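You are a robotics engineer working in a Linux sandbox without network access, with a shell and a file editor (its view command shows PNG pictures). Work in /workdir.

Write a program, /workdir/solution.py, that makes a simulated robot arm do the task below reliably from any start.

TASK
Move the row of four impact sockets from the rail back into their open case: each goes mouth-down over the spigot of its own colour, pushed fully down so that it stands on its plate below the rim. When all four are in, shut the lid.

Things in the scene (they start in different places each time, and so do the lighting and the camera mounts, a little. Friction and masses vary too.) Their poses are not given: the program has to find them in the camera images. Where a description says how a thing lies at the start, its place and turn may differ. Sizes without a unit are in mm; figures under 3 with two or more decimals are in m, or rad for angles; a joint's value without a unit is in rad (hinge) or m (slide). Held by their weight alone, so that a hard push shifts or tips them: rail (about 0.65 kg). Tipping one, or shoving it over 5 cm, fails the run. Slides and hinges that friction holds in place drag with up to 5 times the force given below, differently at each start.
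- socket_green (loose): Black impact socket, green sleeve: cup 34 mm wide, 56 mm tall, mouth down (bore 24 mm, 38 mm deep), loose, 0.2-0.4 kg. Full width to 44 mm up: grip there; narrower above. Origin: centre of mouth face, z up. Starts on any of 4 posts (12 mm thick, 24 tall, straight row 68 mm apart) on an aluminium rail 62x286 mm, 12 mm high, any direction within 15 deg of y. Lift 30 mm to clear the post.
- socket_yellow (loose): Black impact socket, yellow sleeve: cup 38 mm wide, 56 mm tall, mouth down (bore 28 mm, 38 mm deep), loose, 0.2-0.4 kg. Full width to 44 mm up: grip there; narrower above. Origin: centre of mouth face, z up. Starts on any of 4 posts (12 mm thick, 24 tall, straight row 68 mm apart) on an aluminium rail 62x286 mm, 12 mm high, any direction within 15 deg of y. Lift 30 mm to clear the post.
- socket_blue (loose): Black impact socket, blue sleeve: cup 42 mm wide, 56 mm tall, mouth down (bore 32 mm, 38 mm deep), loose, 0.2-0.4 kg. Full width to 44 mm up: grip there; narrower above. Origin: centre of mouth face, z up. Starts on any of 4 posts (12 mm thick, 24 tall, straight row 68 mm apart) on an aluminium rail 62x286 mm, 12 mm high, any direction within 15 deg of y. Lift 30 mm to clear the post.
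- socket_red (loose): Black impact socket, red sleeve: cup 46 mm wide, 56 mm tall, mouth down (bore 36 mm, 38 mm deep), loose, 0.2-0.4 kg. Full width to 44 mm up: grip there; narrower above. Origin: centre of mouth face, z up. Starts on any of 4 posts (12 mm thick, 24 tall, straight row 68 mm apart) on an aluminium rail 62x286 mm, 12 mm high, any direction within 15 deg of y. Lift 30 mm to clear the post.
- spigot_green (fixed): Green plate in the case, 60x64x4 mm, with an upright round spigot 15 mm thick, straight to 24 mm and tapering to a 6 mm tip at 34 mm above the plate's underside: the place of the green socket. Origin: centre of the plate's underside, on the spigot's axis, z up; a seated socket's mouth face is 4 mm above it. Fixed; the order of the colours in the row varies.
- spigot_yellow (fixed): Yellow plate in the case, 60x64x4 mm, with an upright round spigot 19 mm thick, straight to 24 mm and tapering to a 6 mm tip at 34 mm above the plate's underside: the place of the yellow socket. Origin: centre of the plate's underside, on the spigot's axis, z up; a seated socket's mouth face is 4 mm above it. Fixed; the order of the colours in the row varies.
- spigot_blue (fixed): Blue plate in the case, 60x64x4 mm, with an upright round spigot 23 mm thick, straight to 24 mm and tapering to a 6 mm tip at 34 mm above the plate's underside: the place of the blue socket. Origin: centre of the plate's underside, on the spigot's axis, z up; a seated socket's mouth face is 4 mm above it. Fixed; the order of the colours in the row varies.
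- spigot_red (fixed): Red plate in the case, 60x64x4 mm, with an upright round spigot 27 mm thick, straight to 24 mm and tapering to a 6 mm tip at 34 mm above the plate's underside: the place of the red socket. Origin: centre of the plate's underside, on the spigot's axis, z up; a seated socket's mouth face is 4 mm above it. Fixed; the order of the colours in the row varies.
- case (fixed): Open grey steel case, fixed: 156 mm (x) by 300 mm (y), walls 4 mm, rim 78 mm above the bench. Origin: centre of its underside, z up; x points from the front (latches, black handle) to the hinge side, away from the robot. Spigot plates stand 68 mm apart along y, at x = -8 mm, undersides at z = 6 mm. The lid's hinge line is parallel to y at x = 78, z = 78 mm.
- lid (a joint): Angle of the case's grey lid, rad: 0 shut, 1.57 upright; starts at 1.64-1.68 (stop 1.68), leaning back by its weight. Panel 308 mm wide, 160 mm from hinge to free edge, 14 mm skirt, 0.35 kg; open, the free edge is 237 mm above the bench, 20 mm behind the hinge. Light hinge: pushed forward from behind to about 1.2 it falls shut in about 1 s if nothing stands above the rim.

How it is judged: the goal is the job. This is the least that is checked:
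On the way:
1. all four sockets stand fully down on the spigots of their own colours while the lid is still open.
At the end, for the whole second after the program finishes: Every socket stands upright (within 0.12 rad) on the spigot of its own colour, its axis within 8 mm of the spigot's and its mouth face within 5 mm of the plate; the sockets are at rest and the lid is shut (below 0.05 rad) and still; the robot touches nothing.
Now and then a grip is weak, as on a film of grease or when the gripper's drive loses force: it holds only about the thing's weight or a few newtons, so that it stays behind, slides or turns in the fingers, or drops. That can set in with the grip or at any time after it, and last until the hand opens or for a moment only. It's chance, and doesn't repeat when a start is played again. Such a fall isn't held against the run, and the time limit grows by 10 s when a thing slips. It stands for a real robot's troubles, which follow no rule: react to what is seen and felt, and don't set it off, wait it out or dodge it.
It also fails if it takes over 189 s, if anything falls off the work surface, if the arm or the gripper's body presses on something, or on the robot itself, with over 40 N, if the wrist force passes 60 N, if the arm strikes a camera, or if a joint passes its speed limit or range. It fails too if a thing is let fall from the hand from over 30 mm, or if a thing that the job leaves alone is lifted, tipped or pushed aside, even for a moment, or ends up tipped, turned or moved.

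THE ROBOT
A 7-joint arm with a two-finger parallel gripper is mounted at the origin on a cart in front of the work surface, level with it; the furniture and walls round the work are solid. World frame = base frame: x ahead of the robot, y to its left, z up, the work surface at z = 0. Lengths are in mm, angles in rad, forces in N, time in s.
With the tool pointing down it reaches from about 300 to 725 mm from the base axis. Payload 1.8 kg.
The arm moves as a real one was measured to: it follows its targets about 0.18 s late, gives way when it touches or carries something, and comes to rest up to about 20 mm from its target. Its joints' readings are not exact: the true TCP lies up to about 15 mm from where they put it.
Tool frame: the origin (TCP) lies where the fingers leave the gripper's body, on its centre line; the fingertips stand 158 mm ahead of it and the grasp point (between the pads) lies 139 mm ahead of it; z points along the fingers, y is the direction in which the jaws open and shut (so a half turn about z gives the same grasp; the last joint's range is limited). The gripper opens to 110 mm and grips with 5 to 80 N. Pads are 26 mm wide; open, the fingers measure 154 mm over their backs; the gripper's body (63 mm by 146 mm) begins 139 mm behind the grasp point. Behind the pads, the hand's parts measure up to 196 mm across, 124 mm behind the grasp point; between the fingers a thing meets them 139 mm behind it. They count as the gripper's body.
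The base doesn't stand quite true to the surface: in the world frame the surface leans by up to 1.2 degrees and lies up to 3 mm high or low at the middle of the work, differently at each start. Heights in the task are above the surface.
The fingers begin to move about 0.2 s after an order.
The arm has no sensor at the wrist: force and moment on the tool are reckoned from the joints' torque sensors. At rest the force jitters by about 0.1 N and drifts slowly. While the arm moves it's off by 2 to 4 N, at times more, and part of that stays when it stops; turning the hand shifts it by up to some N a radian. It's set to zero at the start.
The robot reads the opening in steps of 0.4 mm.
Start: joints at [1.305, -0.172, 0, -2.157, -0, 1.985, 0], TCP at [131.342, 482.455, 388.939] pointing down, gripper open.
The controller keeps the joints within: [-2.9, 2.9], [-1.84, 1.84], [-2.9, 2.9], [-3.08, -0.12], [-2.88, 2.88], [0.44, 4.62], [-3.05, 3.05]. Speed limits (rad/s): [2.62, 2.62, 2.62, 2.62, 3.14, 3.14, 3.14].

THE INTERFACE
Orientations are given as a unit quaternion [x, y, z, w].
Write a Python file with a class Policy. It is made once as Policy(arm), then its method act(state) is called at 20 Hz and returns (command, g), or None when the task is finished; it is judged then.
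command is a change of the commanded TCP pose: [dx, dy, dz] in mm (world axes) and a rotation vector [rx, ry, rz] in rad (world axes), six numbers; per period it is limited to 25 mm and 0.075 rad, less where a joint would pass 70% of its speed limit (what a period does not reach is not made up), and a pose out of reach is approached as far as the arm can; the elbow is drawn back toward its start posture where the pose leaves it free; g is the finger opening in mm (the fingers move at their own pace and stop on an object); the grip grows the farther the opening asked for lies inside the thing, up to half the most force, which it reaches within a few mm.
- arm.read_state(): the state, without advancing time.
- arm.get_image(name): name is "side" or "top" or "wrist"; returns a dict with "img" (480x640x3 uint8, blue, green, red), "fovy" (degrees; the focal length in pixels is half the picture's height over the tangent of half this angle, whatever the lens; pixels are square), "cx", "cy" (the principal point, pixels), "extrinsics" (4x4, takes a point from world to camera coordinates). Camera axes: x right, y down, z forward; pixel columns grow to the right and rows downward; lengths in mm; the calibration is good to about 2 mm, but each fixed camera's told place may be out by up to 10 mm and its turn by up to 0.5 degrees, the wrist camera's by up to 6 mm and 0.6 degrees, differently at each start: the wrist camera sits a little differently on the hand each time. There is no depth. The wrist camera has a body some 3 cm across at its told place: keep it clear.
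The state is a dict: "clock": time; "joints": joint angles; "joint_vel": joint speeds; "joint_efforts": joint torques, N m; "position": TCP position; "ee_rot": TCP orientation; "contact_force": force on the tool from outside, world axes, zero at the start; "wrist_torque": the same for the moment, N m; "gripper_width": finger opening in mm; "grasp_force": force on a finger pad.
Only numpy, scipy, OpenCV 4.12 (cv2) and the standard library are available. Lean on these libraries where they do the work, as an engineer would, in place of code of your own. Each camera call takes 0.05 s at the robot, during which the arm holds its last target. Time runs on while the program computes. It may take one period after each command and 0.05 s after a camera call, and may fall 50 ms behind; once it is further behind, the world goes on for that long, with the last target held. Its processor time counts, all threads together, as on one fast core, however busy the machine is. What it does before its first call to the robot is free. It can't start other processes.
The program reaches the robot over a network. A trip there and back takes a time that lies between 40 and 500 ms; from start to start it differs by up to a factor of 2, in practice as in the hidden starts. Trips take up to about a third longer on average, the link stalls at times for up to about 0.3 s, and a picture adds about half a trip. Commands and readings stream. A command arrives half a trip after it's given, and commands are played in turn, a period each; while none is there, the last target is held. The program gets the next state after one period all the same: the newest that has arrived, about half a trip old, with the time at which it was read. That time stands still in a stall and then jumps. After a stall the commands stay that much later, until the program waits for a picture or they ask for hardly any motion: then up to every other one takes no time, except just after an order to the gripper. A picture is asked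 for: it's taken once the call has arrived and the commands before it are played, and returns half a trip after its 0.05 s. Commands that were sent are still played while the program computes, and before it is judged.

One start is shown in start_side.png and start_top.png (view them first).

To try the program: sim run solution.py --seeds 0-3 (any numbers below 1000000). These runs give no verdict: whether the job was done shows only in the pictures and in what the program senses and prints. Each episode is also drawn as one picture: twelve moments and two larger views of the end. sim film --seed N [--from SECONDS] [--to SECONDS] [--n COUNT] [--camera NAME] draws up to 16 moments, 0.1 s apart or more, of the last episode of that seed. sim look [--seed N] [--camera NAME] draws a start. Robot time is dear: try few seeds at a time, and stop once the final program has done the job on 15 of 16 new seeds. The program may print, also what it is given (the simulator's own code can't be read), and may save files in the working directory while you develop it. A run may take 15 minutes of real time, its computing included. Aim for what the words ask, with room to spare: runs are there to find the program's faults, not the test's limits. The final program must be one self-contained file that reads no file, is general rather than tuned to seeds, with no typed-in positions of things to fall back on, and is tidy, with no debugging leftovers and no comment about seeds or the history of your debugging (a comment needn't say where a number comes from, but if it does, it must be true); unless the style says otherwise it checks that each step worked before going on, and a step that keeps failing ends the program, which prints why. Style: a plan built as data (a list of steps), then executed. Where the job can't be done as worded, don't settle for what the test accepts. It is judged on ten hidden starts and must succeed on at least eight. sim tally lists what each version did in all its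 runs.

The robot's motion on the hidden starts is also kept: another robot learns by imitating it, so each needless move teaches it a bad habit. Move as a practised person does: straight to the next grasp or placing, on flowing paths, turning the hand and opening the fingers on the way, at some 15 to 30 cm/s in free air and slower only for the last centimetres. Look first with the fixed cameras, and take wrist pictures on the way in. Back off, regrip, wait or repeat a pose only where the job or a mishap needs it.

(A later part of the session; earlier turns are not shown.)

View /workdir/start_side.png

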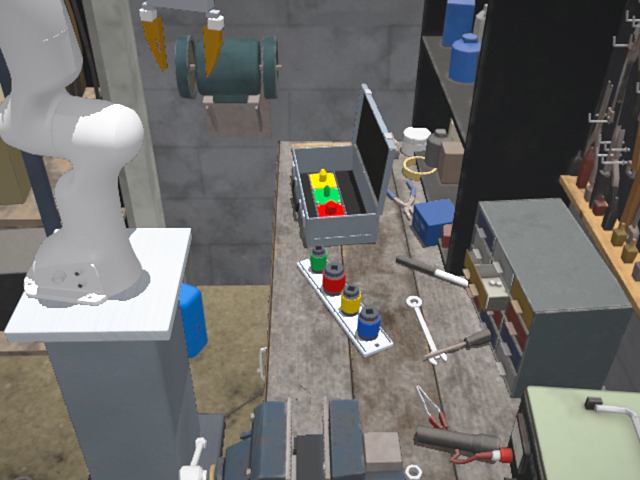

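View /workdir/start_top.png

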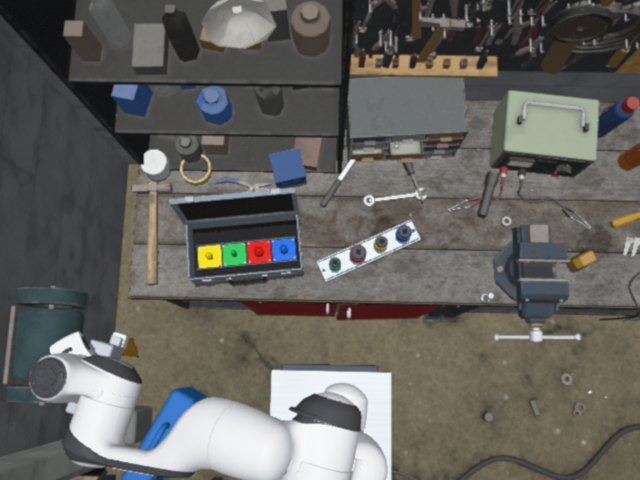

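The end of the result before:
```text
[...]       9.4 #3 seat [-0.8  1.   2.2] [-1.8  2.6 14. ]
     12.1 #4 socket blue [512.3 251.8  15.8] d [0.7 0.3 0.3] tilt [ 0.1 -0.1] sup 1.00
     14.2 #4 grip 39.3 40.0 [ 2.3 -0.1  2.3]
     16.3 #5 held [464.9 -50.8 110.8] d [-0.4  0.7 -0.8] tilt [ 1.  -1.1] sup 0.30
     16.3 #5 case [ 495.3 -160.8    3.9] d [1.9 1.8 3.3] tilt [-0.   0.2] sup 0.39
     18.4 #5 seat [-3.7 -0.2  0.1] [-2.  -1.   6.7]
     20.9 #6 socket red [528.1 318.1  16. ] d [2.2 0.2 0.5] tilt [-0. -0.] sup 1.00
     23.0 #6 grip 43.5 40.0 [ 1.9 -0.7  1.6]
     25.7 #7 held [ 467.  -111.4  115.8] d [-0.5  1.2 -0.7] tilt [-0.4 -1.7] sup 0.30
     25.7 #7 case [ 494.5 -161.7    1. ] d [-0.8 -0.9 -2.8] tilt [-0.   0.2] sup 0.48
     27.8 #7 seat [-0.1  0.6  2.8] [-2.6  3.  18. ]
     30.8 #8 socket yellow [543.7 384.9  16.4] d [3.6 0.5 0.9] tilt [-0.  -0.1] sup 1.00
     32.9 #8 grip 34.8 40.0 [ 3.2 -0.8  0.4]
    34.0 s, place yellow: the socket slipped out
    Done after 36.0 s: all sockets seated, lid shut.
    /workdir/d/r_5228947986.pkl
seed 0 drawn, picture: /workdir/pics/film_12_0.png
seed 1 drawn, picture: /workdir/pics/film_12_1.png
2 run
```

```bash
cd /workdir; cat > lg.py <<'E'
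import pickle,sys,numpy as np,cv2,glob
from scipy.spatial.transform import Rotation as R
np.set_printoptions(precision=1,suppress=True,linewidth=200)
log,pics=pickle.load(open(glob.glob('d/r_*%s*.pkl'%sys.argv[1])[0],'rb'))
a,b=float(sys.argv[2]),float(sys.argv[3]);k=int(sys.argv[4]) if len(sys.argv)>4 else 2
for i,(st,p,q,w,tr) in enumerate(log):
    if a<=st['clock']<=b and i%k==0:
        r=R.from_quat(st['ee_rot']);g=st['position']+r.apply([0,0,139])
        print('%.2f'%st['clock'],p,g,np.degrees((r*R.from_quat(q).inv()).as_rotvec()),'tr',tr[:3],'F',st['contact_force'],'w %.0f %.1f f %.1f'%(w,st['gripper_width'],st['grasp_force']))
E
cat > pv.py <<'E'
import pickle,sys,numpy as np,cv2,glob
ims=[]
for a in sys.argv[1:]:
    n,ix=a.split(':');log,pics=pickle.load(open(glob.glob('d/r_*%s*.pkl'%n)[0],'rb'))
    ims+=[pics[int(i)]['img'] for i in ix.split(',')]
c=min(3,len(ims))
while len(ims)%c: ims.append(ims[0]*0)
cv2.imwrite('m.png',np.vstack([np.hstack(ims[i:i+c]) for i in range(0,len(ims),c)]))
E
python3 lg.py 1113 21.5 26 2; python3 lg.py 7986 25.4 29 2;python3 lg.py 7986 32.4 35 2; python3 pv.py 1113:3,5,7 7986:5,7,9
```

View /workdir/m.png

```text
21.57 [ 470.5 -130.2  134.4] [449.4 -51.7 136. ] [ 0.4 -1.  -9. ] tr [-0.   2.4  1.5] F [ -1.2 -15.1  -2.3] w 74 74.1 f 0.0
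21.66 [ 470.5 -130.2  134.1] [453.4 -75.  136.1] [ 0.4 -1.1 -6.4] tr [1.4 2.5 1. ] F [ -0.7 -12.9  -1.9] w 74 74.1 f 0.0
22.15 [ 470.2 -130.4  130.7] [ 471.1 -131.3  132.3] [-0.8 -0.6 -0.4] tr [0.8 2.9 1.9] F [  0.2 -14.4  -0.7] w 74 74.1 f 0.0
22.15 [ 469.5 -130.8  123. ] [ 471.1 -131.3  132.3] [-0.8 -0.6 -0.4] tr [0.3 3.1 2.5] F [  0.2 -14.4  -0.7] w 74 74.1 f 0.0
22.37 [ 468.8 -131.2  111.7] [ 472.  -129.5  131.7] [-0.8 -0.5 -0.1] tr [-0.1  2.9  3. ] F [ -0.3 -13.9  -0.7] w 74 74.1 f 0.0
22.47 [ 468.3 -131.5   98.5] [ 472.  -129.2  131.8] [-0.8 -0.5 -0.1] tr [-0.3  2.5  2.8] F [ -0.  -13.8  -0.7] w 74 74.1 f 0.0
22.57 [ 468.1 -131.7   86. ] [ 472.  -129.1  131.9] [-0.8 -0.4 -0.1] tr [-0.4  2.2  2.5] F [  0.3 -14.2  -0.7] w 74 74.1 f 0.0
22.66 [ 468.1 -131.7   74.7] [ 471.7 -129.1  131.5] [-0.8 -0.4  0. ] tr [-0.5  1.9  2.4] F [  0.2 -14.4  -0.6] w 74 74.1 f 0.0
22.77 [ 468.1 -131.7   65. ] [ 470.3 -130.   128.9] [-0.8 -0.   0.2] tr [-0.3  2.   2.3] F [  0.8 -13.5   0.3] w 74 74.1 f 0.0
22.87 [ 468.1 -131.7   57.3] [ 467.7 -130.6  123.3] [-0.6  0.6  0.2] tr [0.4 2.3 2.2] F [  0.3 -12.8   0.5] w 74 74.1 f 0.0
22.93 [ 468.1 -131.7   52.2] [ 466.  -131.   117.5] [-0.5  1.   0.3] tr [1.3 2.6 2.4] F [ -0.1 -14.1  -0.2] w 74 74.1 f 0.0
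23.06 [ 468.1 -131.7   49.4] [ 465.3 -132.2  102.6] [-0.3  1.3  0.3] tr [1.9 2.8 2.3] F [  0.1 -16.3   0.4] w 74 74.1 f 0.0
23.14 [ 468.1 -131.7   48.3] [ 464.9 -132.7   91.1] [-0.2  1.5  0.3] tr [2.3 3.  2.5] F [  1.5 -14.9  -1.7] w 74 74.1 f 0.0
23.25 [ 468.1 -131.7   48.2] [ 464.6 -132.8   76.9] [-0.1  1.7  0.2] tr [2.5 3.  2.3] F [ -0.5 -14.6  -0.2] w 74 74.1 f 0.0
23.37 [ 468.1 -131.7   48.2] [ 465.1 -132.5   64.5] [-0.1  1.7  0.2] tr [2.6 3.  2.2] F [ -0.  -14.4  -1. ] w 28 74.1 f 0.0
23.46 [ 468.1 -131.7   48.2] [ 465.9 -132.4   57.5] [-0.   1.6  0.2] tr [2.6 3.  2.2] F [  0.2 -13.8   0. ] w 28 74.1 f 0.0
23.55 [ 468.1 -131.7   48.2] [ 466.8 -132.2   53.1] [-0.   1.4  0.1] tr [2.6 3.  2.2] F [  0.9 -14.8  -0.3] w 28 74.1 f 0.0
23.65 [ 468.1 -131.7   48.2] [ 467.4 -132.    50.7] [-0.1  1.3  0.1] tr [2.6 3.  2.2] F [ -0.2 -16.4  -0.7] w 28 74.1 f 0.0
23.77 [ 468.1 -131.7   48.2] [ 468.  -131.9   50.3] [-0.   1.1  0.1] tr [2.6 3.  2.2] F [ -0.3 -16.3  -0.6] w 28 74.1 f 0.0
23.87 [ 468.1 -131.7   48.2] [ 468.4 -132.    50.4] [-0.   1.1  0.1] tr [2.6 3.  2.2] F [ -0.2 -16.2  -0.7] w 28 74.1 f 0.0
23.95 [ 468.1 -131.7   48.2] [ 468.5 -132.    50.3] [-0.   1.   0.1] tr [2.6 3.  2.2] F [ -0.2 -15.9  -1.1] w 28 62.4 f 0.0
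24.04 [ 468.1 -131.7   48.4] [ 468.5 -132.    50.3] [0. 1. 0.] tr [2.6 3.  2.2] F [ -0.2 -15.6   0.5] w 28 38.9 f 39.9
24.06 [ 468.1 -131.7   50.8] [ 468.5 -132.    50.3] [0. 1. 0.] tr [2.6 3.  2.2] F [ -0.2 -15.7   1.4] w 28 38.9 f 39.9
24.06 [ 468.1 -131.7   58.1] [ 468.5 -132.    50.3] [0. 1. 0.] tr [2.6 3.  2.2] F [ -0.2 -15.7   1.4] w 28 38.9 f 39.9
24.34 [ 468.1 -131.7   71.4] [ 468.6 -132.    50.2] [0.1 1.  0. ] tr [2.6 3.  2.2] F [  0.6 -16.2   0.3] w 28 39.3 f 16.7
24.44 [ 468.1 -131.7   89.6] [ 468.6 -132.    50.2] [ 0.1  1.  -0. ] tr [2.6 3.  2.2] F [  0.4 -16.3   0.7] w 28 39.3 f 16.7
24.50 [ 468.  -131.5  110. ] [ 468.6 -132.1   50.2] [ 0.1  1.  -0. ] tr [2.6 3.  2.2] F [  0.3 -16.2   0.5] w 28 39.3 f 16.7
24.65 [ 467.4 -128.3  128.3] [ 468.6 -132.    50.2] [0.1 1.  0.3] tr [2.6 3.  2.2] F [  0.2 -16.    0.8] w 28 39.3 f 16.7
24.77 [ 465.3 -118.   141. ] [ 468.7 -132.1   50.4] [0.2 0.9 1.4] tr [2.6 3.  2.2] F [  0.2 -15.8  -2.2] w 28 39.3 f 16.7
24.82 [ 461.6 -100.2  147.8] [ 469.1 -132.1   51.1] [0.2 0.8 3.3] tr [2.6 3.  2.2] F [  0.1 -15.7  -3.6] w 28 39.3 f 16.7
24.92 [456.6 -75.8 149.4] [ 470.8 -132.1   54.7] [0.2 0.5 5.9] tr [2.6 3.  2.2] F [ -0.6 -15.5  -3.9] w 28 39.3 f 16.7
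25.05 [453.9 -62.6 149.4] [ 471.8 -130.9   69.6] [0.4 0.4 7.3] tr [2.6 3.  2.2] F [ -0.9 -15.   -4.1] w 28 37.8 f 16.6
25.17 [453.9 -62.6 149.4] [ 473.6 -129.6   92.9] [0.7 0.3 7.4] tr [2.6 3.  2.2] F [  0.4 -14.6  -2.1] w 28 29.5 f 0.0
25.25 [453.9 -62.6 149.4] [ 475.5 -127.3  112.2] [ 0.9 -0.   7.5] tr [2.6 3.  2.2] F [  1.  -17.    0.1] w 28 28.4 f 0.0
25.37 [453.9 -62.6 149.4] [ 475.8 -117.8  134.8] [ 1.  -0.6  6.6] tr [2.6 3.  2.2] F [  1.  -17.1   0.5] w 28 28.0 f 0.0
25.45 [453.9 -62.6 149.4] [ 475.  -105.4  145.6] [ 1.  -0.7  5.1] tr [2.6 3.  2.2] F [  0.2 -16.   -0.1] w 28 28.0 f 0.0
25.54 [453.9 -62.6 149.4] [473.2 -86.2 151.1] [ 0.8 -0.7  3.1] tr [2.6 3.  2.2] F [ -0.7 -15.3   0.6] w 28 28.0 f 0.0
25.64 [453.9 -62.6 149.4] [469.7 -66.1 151.5] [ 0.7 -0.6  2.1] tr [2.6 3.  2.2] F [ -0.3 -12.5   0.1] w 28 28.0 f 0.0
25.77 [453.9 -62.6 149.4] [465.  -56.7 149.4] [ 0.7 -0.3  1.8] tr [2.6 3.  2.2] F [ -1.  -13.3   1.5] w 28 28.0 f 0.0
25.78 [453.9 -62.6 149.4] [464.6 -56.6 149.1] [ 0.7 -0.2  1.8] tr [2.6 3.  2.2] F [ -1.  -14.2   1.5] w 28 28.0 f 0.0
25.78 [453.9 -62.6 149.4] [464.6 -56.6 149.1] [ 0.7 -0.2  1.8] tr [2.6 3.  2.2] F [ -1.  -14.2   1.5] w 28 28.0 f 0.0
25.46 [ 483.5 -124.4  146.8] [465.8 -45.1 149. ] [ 1.6  0.4 -0.4] tr [-2.2  4.3  7.6] F [ 2.6  2.1 -3.5] w 32 43.5 f 40.0
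25.56 [ 483.8 -127.3  146.8] [465.6 -69.6 149.1] [ 1.7 -0.1 -0.2] tr [-1.6  4.7  7.1] F [ 1.6  2.  -4.2] w 32 43.5 f 40.0
25.66 [ 483.8 -127.4  146.4] [465.5 -91.4 149.3] [ 1.7 -0.5 -0.2] tr [-0.8  4.9  6.8] F [ 1.9  1.7 -3. ] w 32 43.5 f 40.0
26.02 [ 483.8 -127.7  143. ] [ 471.  -118.9  147. ] [ 1.1 -0.4 -0.1] tr [0.4 5.4 7. ] F [ 2.6  1.2 -3.4] w 32 43.5 f 40.0
26.12 [ 483.7 -128.4  135.1] [ 471.9 -117.7  146.2] [ 1.  -0.3  0.1] tr [1.1 5.3 7.5] F [ 1.6  0.9 -4.3] w 32 43.5 f 40.0
26.23 [ 483.7 -129.3  123.4] [ 472.4 -116.5  145.6] [ 1.  -0.3  0.3] tr [1.5 5.3 8. ] F [ 1.5  2.4 -4.1] w 32 43.5 f 40.0
26.32 [ 483.6 -130.   109.8] [ 472.9 -115.7  145. ] [ 0.9 -0.2  0.4] tr [1.8 5.3 8.6] F [ 2.4  2.  -3.4] w 32 43.5 f 40.0
26.43 [ 483.6 -130.3   97.3] [ 474.6 -116.   142.5] [ 0.8 -0.3  0.5] tr [1.9 5.2 9.7] F [ 1.6  1.4 -2.5] w 32 43.5 f 40.0
26.50 [ 483.6 -130.3   86.9] [ 476.4 -117.3  138.7] [ 0.5 -0.4  0.4] tr [ 2.8  3.4 10. ] F [ 1.7  2.2 -3.6] w 32 43.5 f 40.0
26.62 [ 483.6 -130.3   78.4] [ 479.1 -120.5  127.2] [ 0.1 -0.5  0.3] tr [4.  2.3 9.6] F [ 2.2  2.3 -1.6] w 32 43.5 f 40.0
26.71 [ 483.6 -130.3   71.6] [ 479.5 -122.5  116.7] [-0.2 -0.4  0.2] tr [4.6 1.6 9.3] F [ 1.8  3.1 -2.1] w 32 43.5 f 40.0
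26.80 [ 483.6 -130.3   65.5] [ 479.  -124.5  104.7] [-0.5 -0.2  0.1] tr [5.2 1.1 9.2] F [ 2.1  1.4 -2.2] w 32 43.5 f 40.0
26.80 [ 483.6 -130.3   59.5] [ 479.  -124.5  104.7] [-0.5 -0.2  0.1] tr [5.7 0.8 9.1] F [ 2.1  1.4 -2.2] w 32 43.5 f 40.0
26.99 [ 483.6 -130.3   53.5] [ 479.1 -127.4   84.1] [-0.7  0.3  0. ] tr [6.3 0.6 9.6] F [ 1.5  2.8 -4.3] w 32 43.5 f 40.0
27.12 [ 483.6 -130.3   47.7] [ 479.2 -128.3   75.3] [-0.7  0.6  0. ] tr [7.1 0.4 9.7] F [ 2.5  1.1 -3. ] w 32 43.5 f 40.0
27.23 [ 483.6 -130.3   43.2] [ 479.7 -128.4   71.2] [-0.6  0.5  0. ] tr [7.1 0.4 9.7] F [ 2.   1.4 -3.8] w 32 43.5 f 40.0
27.32 [ 483.6 -130.3   40.5] [ 480.9 -128.5   68.2] [-0.5  0.4  0. ] tr [7.1 0.4 9.7] F [ 1.6  1.7 -3.4] w 32 43.5 f 40.0
27.42 [ 483.6 -130.3   39.4] [ 482.3 -128.9   64.2] [-0.3  0.2  0. ] tr [7.1 0.4 9.7] F [ 1.9  3.3 -3.3] w 32 43.5 f 40.0
27.52 [ 483.6 -130.3   39.2] [ 483.3 -129.3   59.2] [-0.2  0.   0. ] tr [7.1 0.4 9.7] F [ 1.3  2.  -2.6] w 32 43.5 f 40.0
27.61 [ 483.6 -130.3   39.2] [ 483.6 -129.7   54. ] [-0.2  0.   0. ] tr [7.1 0.4 9.7] F [ 1.7  2.2 -2.3] w 32 43.5 f 40.0
27.73 [ 483.6 -130.3   39.2] [ 483.4 -129.9   48.2] [-0.2  0.1  0. ] tr [7.1 0.4 9.7] F [ 2.1  2.4 -1.8] w 32 43.5 f 40.0
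27.82 [ 483.6 -130.3   39.2] [ 484.1 -129.7   47.4] [-0.1  0.   0. ] tr [7.1 0.4 9.7] F [1.4 3.3 1.5] w 64 43.5 f 40.0
27.92 [ 483.6 -130.3   39.2] [ 484.1 -129.6   47.3] [-0.1  0.  -0. ] tr [7.1 0.4 9.7] F [1.2 3.1 1.6] w 64 43.5 f 40.0
28.02 [ 483.6 -130.3   41.2] [ 484.1 -129.6   47.3] [-0.  0. -0.] tr [6.9 0.1 9.6] F [1.  3.1 3.4] w 64 43.5 f 40.0
28.12 [ 483.6 -130.3   48.7] [ 484.1 -129.6   47.3] [-0.  0. -0.] tr [ 6.8 -0.1  9.1] F [1.  3.2 4.5] w 64 43.5 f 40.0
28.21 [ 483.6 -130.3   62. ] [ 484.1 -129.6   47.2] [ 0.   0.  -0.1] tr [ 6.7 -0.2  7.6] F [1.2 3.2 4.2] w 64 43.5 f 40.0
28.32 [ 483.6 -130.3   80.8] [ 485.  -129.5   47.4] [ 0.  -0.2 -0. ] tr [ 6.4 -0.3  6.6] F [2.7 2.5 0.2] w 64 61.2 f 0.0
28.43 [ 483.4 -129.   100.6] [ 485.4 -129.3   47.5] [ 0.  -0.2 -0. ] tr [ 5.9 -0.6  7.1] F [2.6 1.8 0.5] w 64 63.5 f 0.0
28.52 [ 482.7 -121.8  115.8] [ 485.7 -129.3   48. ] [ 0.1 -0.3 -0. ] tr [ 5.5 -0.8  7.8] F [ 2.   2.2 -0.5] w 64 63.9 f 0.0
28.60 [ 481.1 -107.   125.1] [ 487.3 -129.6   50.6] [ 0.  -0.6 -0.1] tr [ 4.8 -0.8  8.1] F [ 3.   1.6 -1.8] w 64 63.9 f 0.0
28.72 [478.7 -84.7 128.5] [ 490.7 -129.7   60.9] [ 0.1 -1.1 -0.1] tr [ 3.7 -0.8  7.8] F [ 1.8  3.2 -3.1] w 64 63.9 f 0.0
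28.82 [475.9 -58.3 128.8] [ 492.3 -128.7   77.2] [ 0.4 -1.1 -0. ] tr [ 2.9 -1.1  7.6] F [ 2.7  1.8 -2. ] w 64 63.9 f 0.0
28.93 [473.2 -31.4 128.7] [ 493.7 -125.2   99.4] [ 0.7 -1.3  0.4] tr [ 2.2 -2.1  7.5] F [ 2.3  1.9 -1.9] w 70 63.9 f 0.0
32.48 [543.7 384.9  47.4] [544.8 383.5  49.1] [-0.6  0.3  0. ] tr [ 2.7 -0.1  2. ] F [-0.2  1.9  1. ] w 24 69.9 f 0.0
32.59 [543.7 384.9  47.4] [545.4 383.5  48.2] [-0.6  0.1  0. ] tr [ 2.7 -0.1  2. ] F [-0.9  1.2  0.5] w 24 69.9 f 0.0
32.69 [543.7 384.9  47.4] [546.1 383.8  48. ] [-0.6 -0.1  0.1] tr [ 2.7 -0.1  2. ] F [-0.8  1.2  1.3] w 24 69.9 f 0.0
32.79 [543.7 384.9  47.4] [546.6 383.8  48. ] [-0.6 -0.2  0.1] tr [ 2.7 -0.1  2. ] F [-0.9  1.3  1.1] w 24 69.6 f 0.0
32.89 [543.7 384.9  47.4] [546.6 383.8  47.8] [-0.7 -0.3  0.1] tr [ 2.7 -0.1  2. ] F [-3.8 -0.5  1.1] w 24 40.8 f 0.6
32.98 [543.7 384.9  48.3] [546.9 384.1  47.7] [-0.7 -0.4  0.1] tr [ 2.7 -0.1  2. ] F [-0.6  1.1  3.6] w 24 34.8 f 40.0
33.09 [543.7 384.9  52.9] [546.9 384.1  47.7] [-0.7 -0.4  0.1] tr [ 2.7 -0.1  2. ] F [-1.   0.9  3.4] w 24 34.8 f 40.0
33.19 [543.7 384.9  63.2] [546.9 384.1  47.7] [-0.8 -0.4  0. ] tr [ 2.7 -0.1  2. ] F [-1.   1.   3.5] w 24 34.8 f 40.0
33.26 [543.7 384.9  79.2] [546.9 384.1  47.7] [-0.8 -0.4 -0. ] tr [ 2.7 -0.1  2. ] F [-0.8  1.2  3. ] w 24 34.8 f 40.0
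33.38 [543.7 384.9  99. ] [546.9 384.2  47.9] [-0.8 -0.4 -0.1] tr [ 2.7 -0.1  2. ] F [-0.5  0.9 -0.4] w 24 34.8 f 40.0
33.48 [543.3 383.1 118.3] [547.2 384.1  48.4] [-0.8 -0.5 -0.3] tr [ 2.7 -0.1  2. ] F [-1.   1.  -2.9] w 24 34.8 f 40.0
33.58 [541.7 374.9 132.6] [548.9 384.9  52.8] [-0.6 -0.8 -0.8] tr [ 2.7 -0.1  2. ] F [-1.4  0.8 -4. ] w 24 34.8 f 40.0
33.68 [538.5 359.1 141. ] [550.1 385.6  63.1] [-0.4 -1.  -1.7] tr [ 2.7 -0.1  2. ] F [ 0.8  0.5 -5.3] w 24 34.8 f 40.0
33.79 [533.9 336.2 143.8] [550.5 385.3  82.3] [-0.4 -1.1 -2.9] tr [ 2.7 -0.1  2. ] F [-0.4  1.3 -3.2] w 24 34.8 f 40.0
33.89 [528.6 310.  143.9] [551.1 383.5 103.6] [-0.4 -1.4 -4.4] tr [0.9 0.1 2.2] F [ 0.7  1.6 -2.6] w 24 34.8 f 40.0
33.98 [523.2 283.5 143.9] [551.6 379.  120.1] [-0.4 -1.6 -5.5] tr [-0.3  1.1  2.1] F [ 2.4  0.9 -1.8] w 24 34.4 f 27.6
34.09 [523.2 283.5 143.9] [552.5 365.8 135.7] [-0.3 -1.9 -4.6] tr [-0.3  1.1  2.1] F [ 2.1  4.4 -0.1] w 24 33.6 f 40.0
34.19 [523.2 283.5 143.9] [548.7 344.3 139.8] [-0.5 -1.4 -3.3] tr [-0.3  1.1  2.1] F [ 0.6  3.  -1.3] w 24 33.6 f 40.0
34.29 [523.2 283.5 143.9] [541.7 315.3 138.9] [-1.  -0.4 -2. ] tr [-0.3  1.1  2.1] F [ 0.7  0.4 -2.7] w 24 33.6 f 40.0
34.38 [523.2 283.5 143.9] [535.7 290.9 137.7] [-1.4  0.4 -1.5] tr [-0.3  1.1  2.1] F [-0.9 -0.3 -3.7] w 24 33.6 f 40.0
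34.46 [523.2 283.5 143.9] [532.2 279.5 137.6] [-1.6  0.7 -1.4] tr [-0.3  1.1  2.1] F [ 1.  -2.2 -2. ] w 24 33.6 f 40.0
34.58 [523.2 283.5 143.9] [528.  276.  138.1] [-1.6  0.7 -1.3] tr [-0.3  1.1  2.1] F [ 0.8  0.9 -1.5] w 24 33.6 f 40.0
34.69 [523.2 283.5 143.9] [525.7 278.9 138.2] [-1.5  0.7 -1. ] tr [-0.3  1.1  2.1] F [ 0.3  1.1 -2.4] w 24 33.6 f 40.0
34.77 [523.2 283.5 143.9] [525.  280.5 138. ] [-1.4  0.7 -0.9] tr [-0.3  1.1  2.1] F [ 0.9  0.6 -3.4] w 24 33.6 f 40.0
34.88 [523.2 283.5 143.9] [524.5 281.4 137.8] [-1.4  0.7 -0.8] tr [-0.3  1.1  2.1] F [ 1.9  1.1 -3.2] w 24 33.6 f 40.0
34.98 [523.2 283.5 143.9] [524.5 281.4 137.8] [-1.4  0.7 -0.8] tr [-0.3  1.1  2.1] F [ 1.9  0.8 -2.9] w 24 33.6 f 40.0
```

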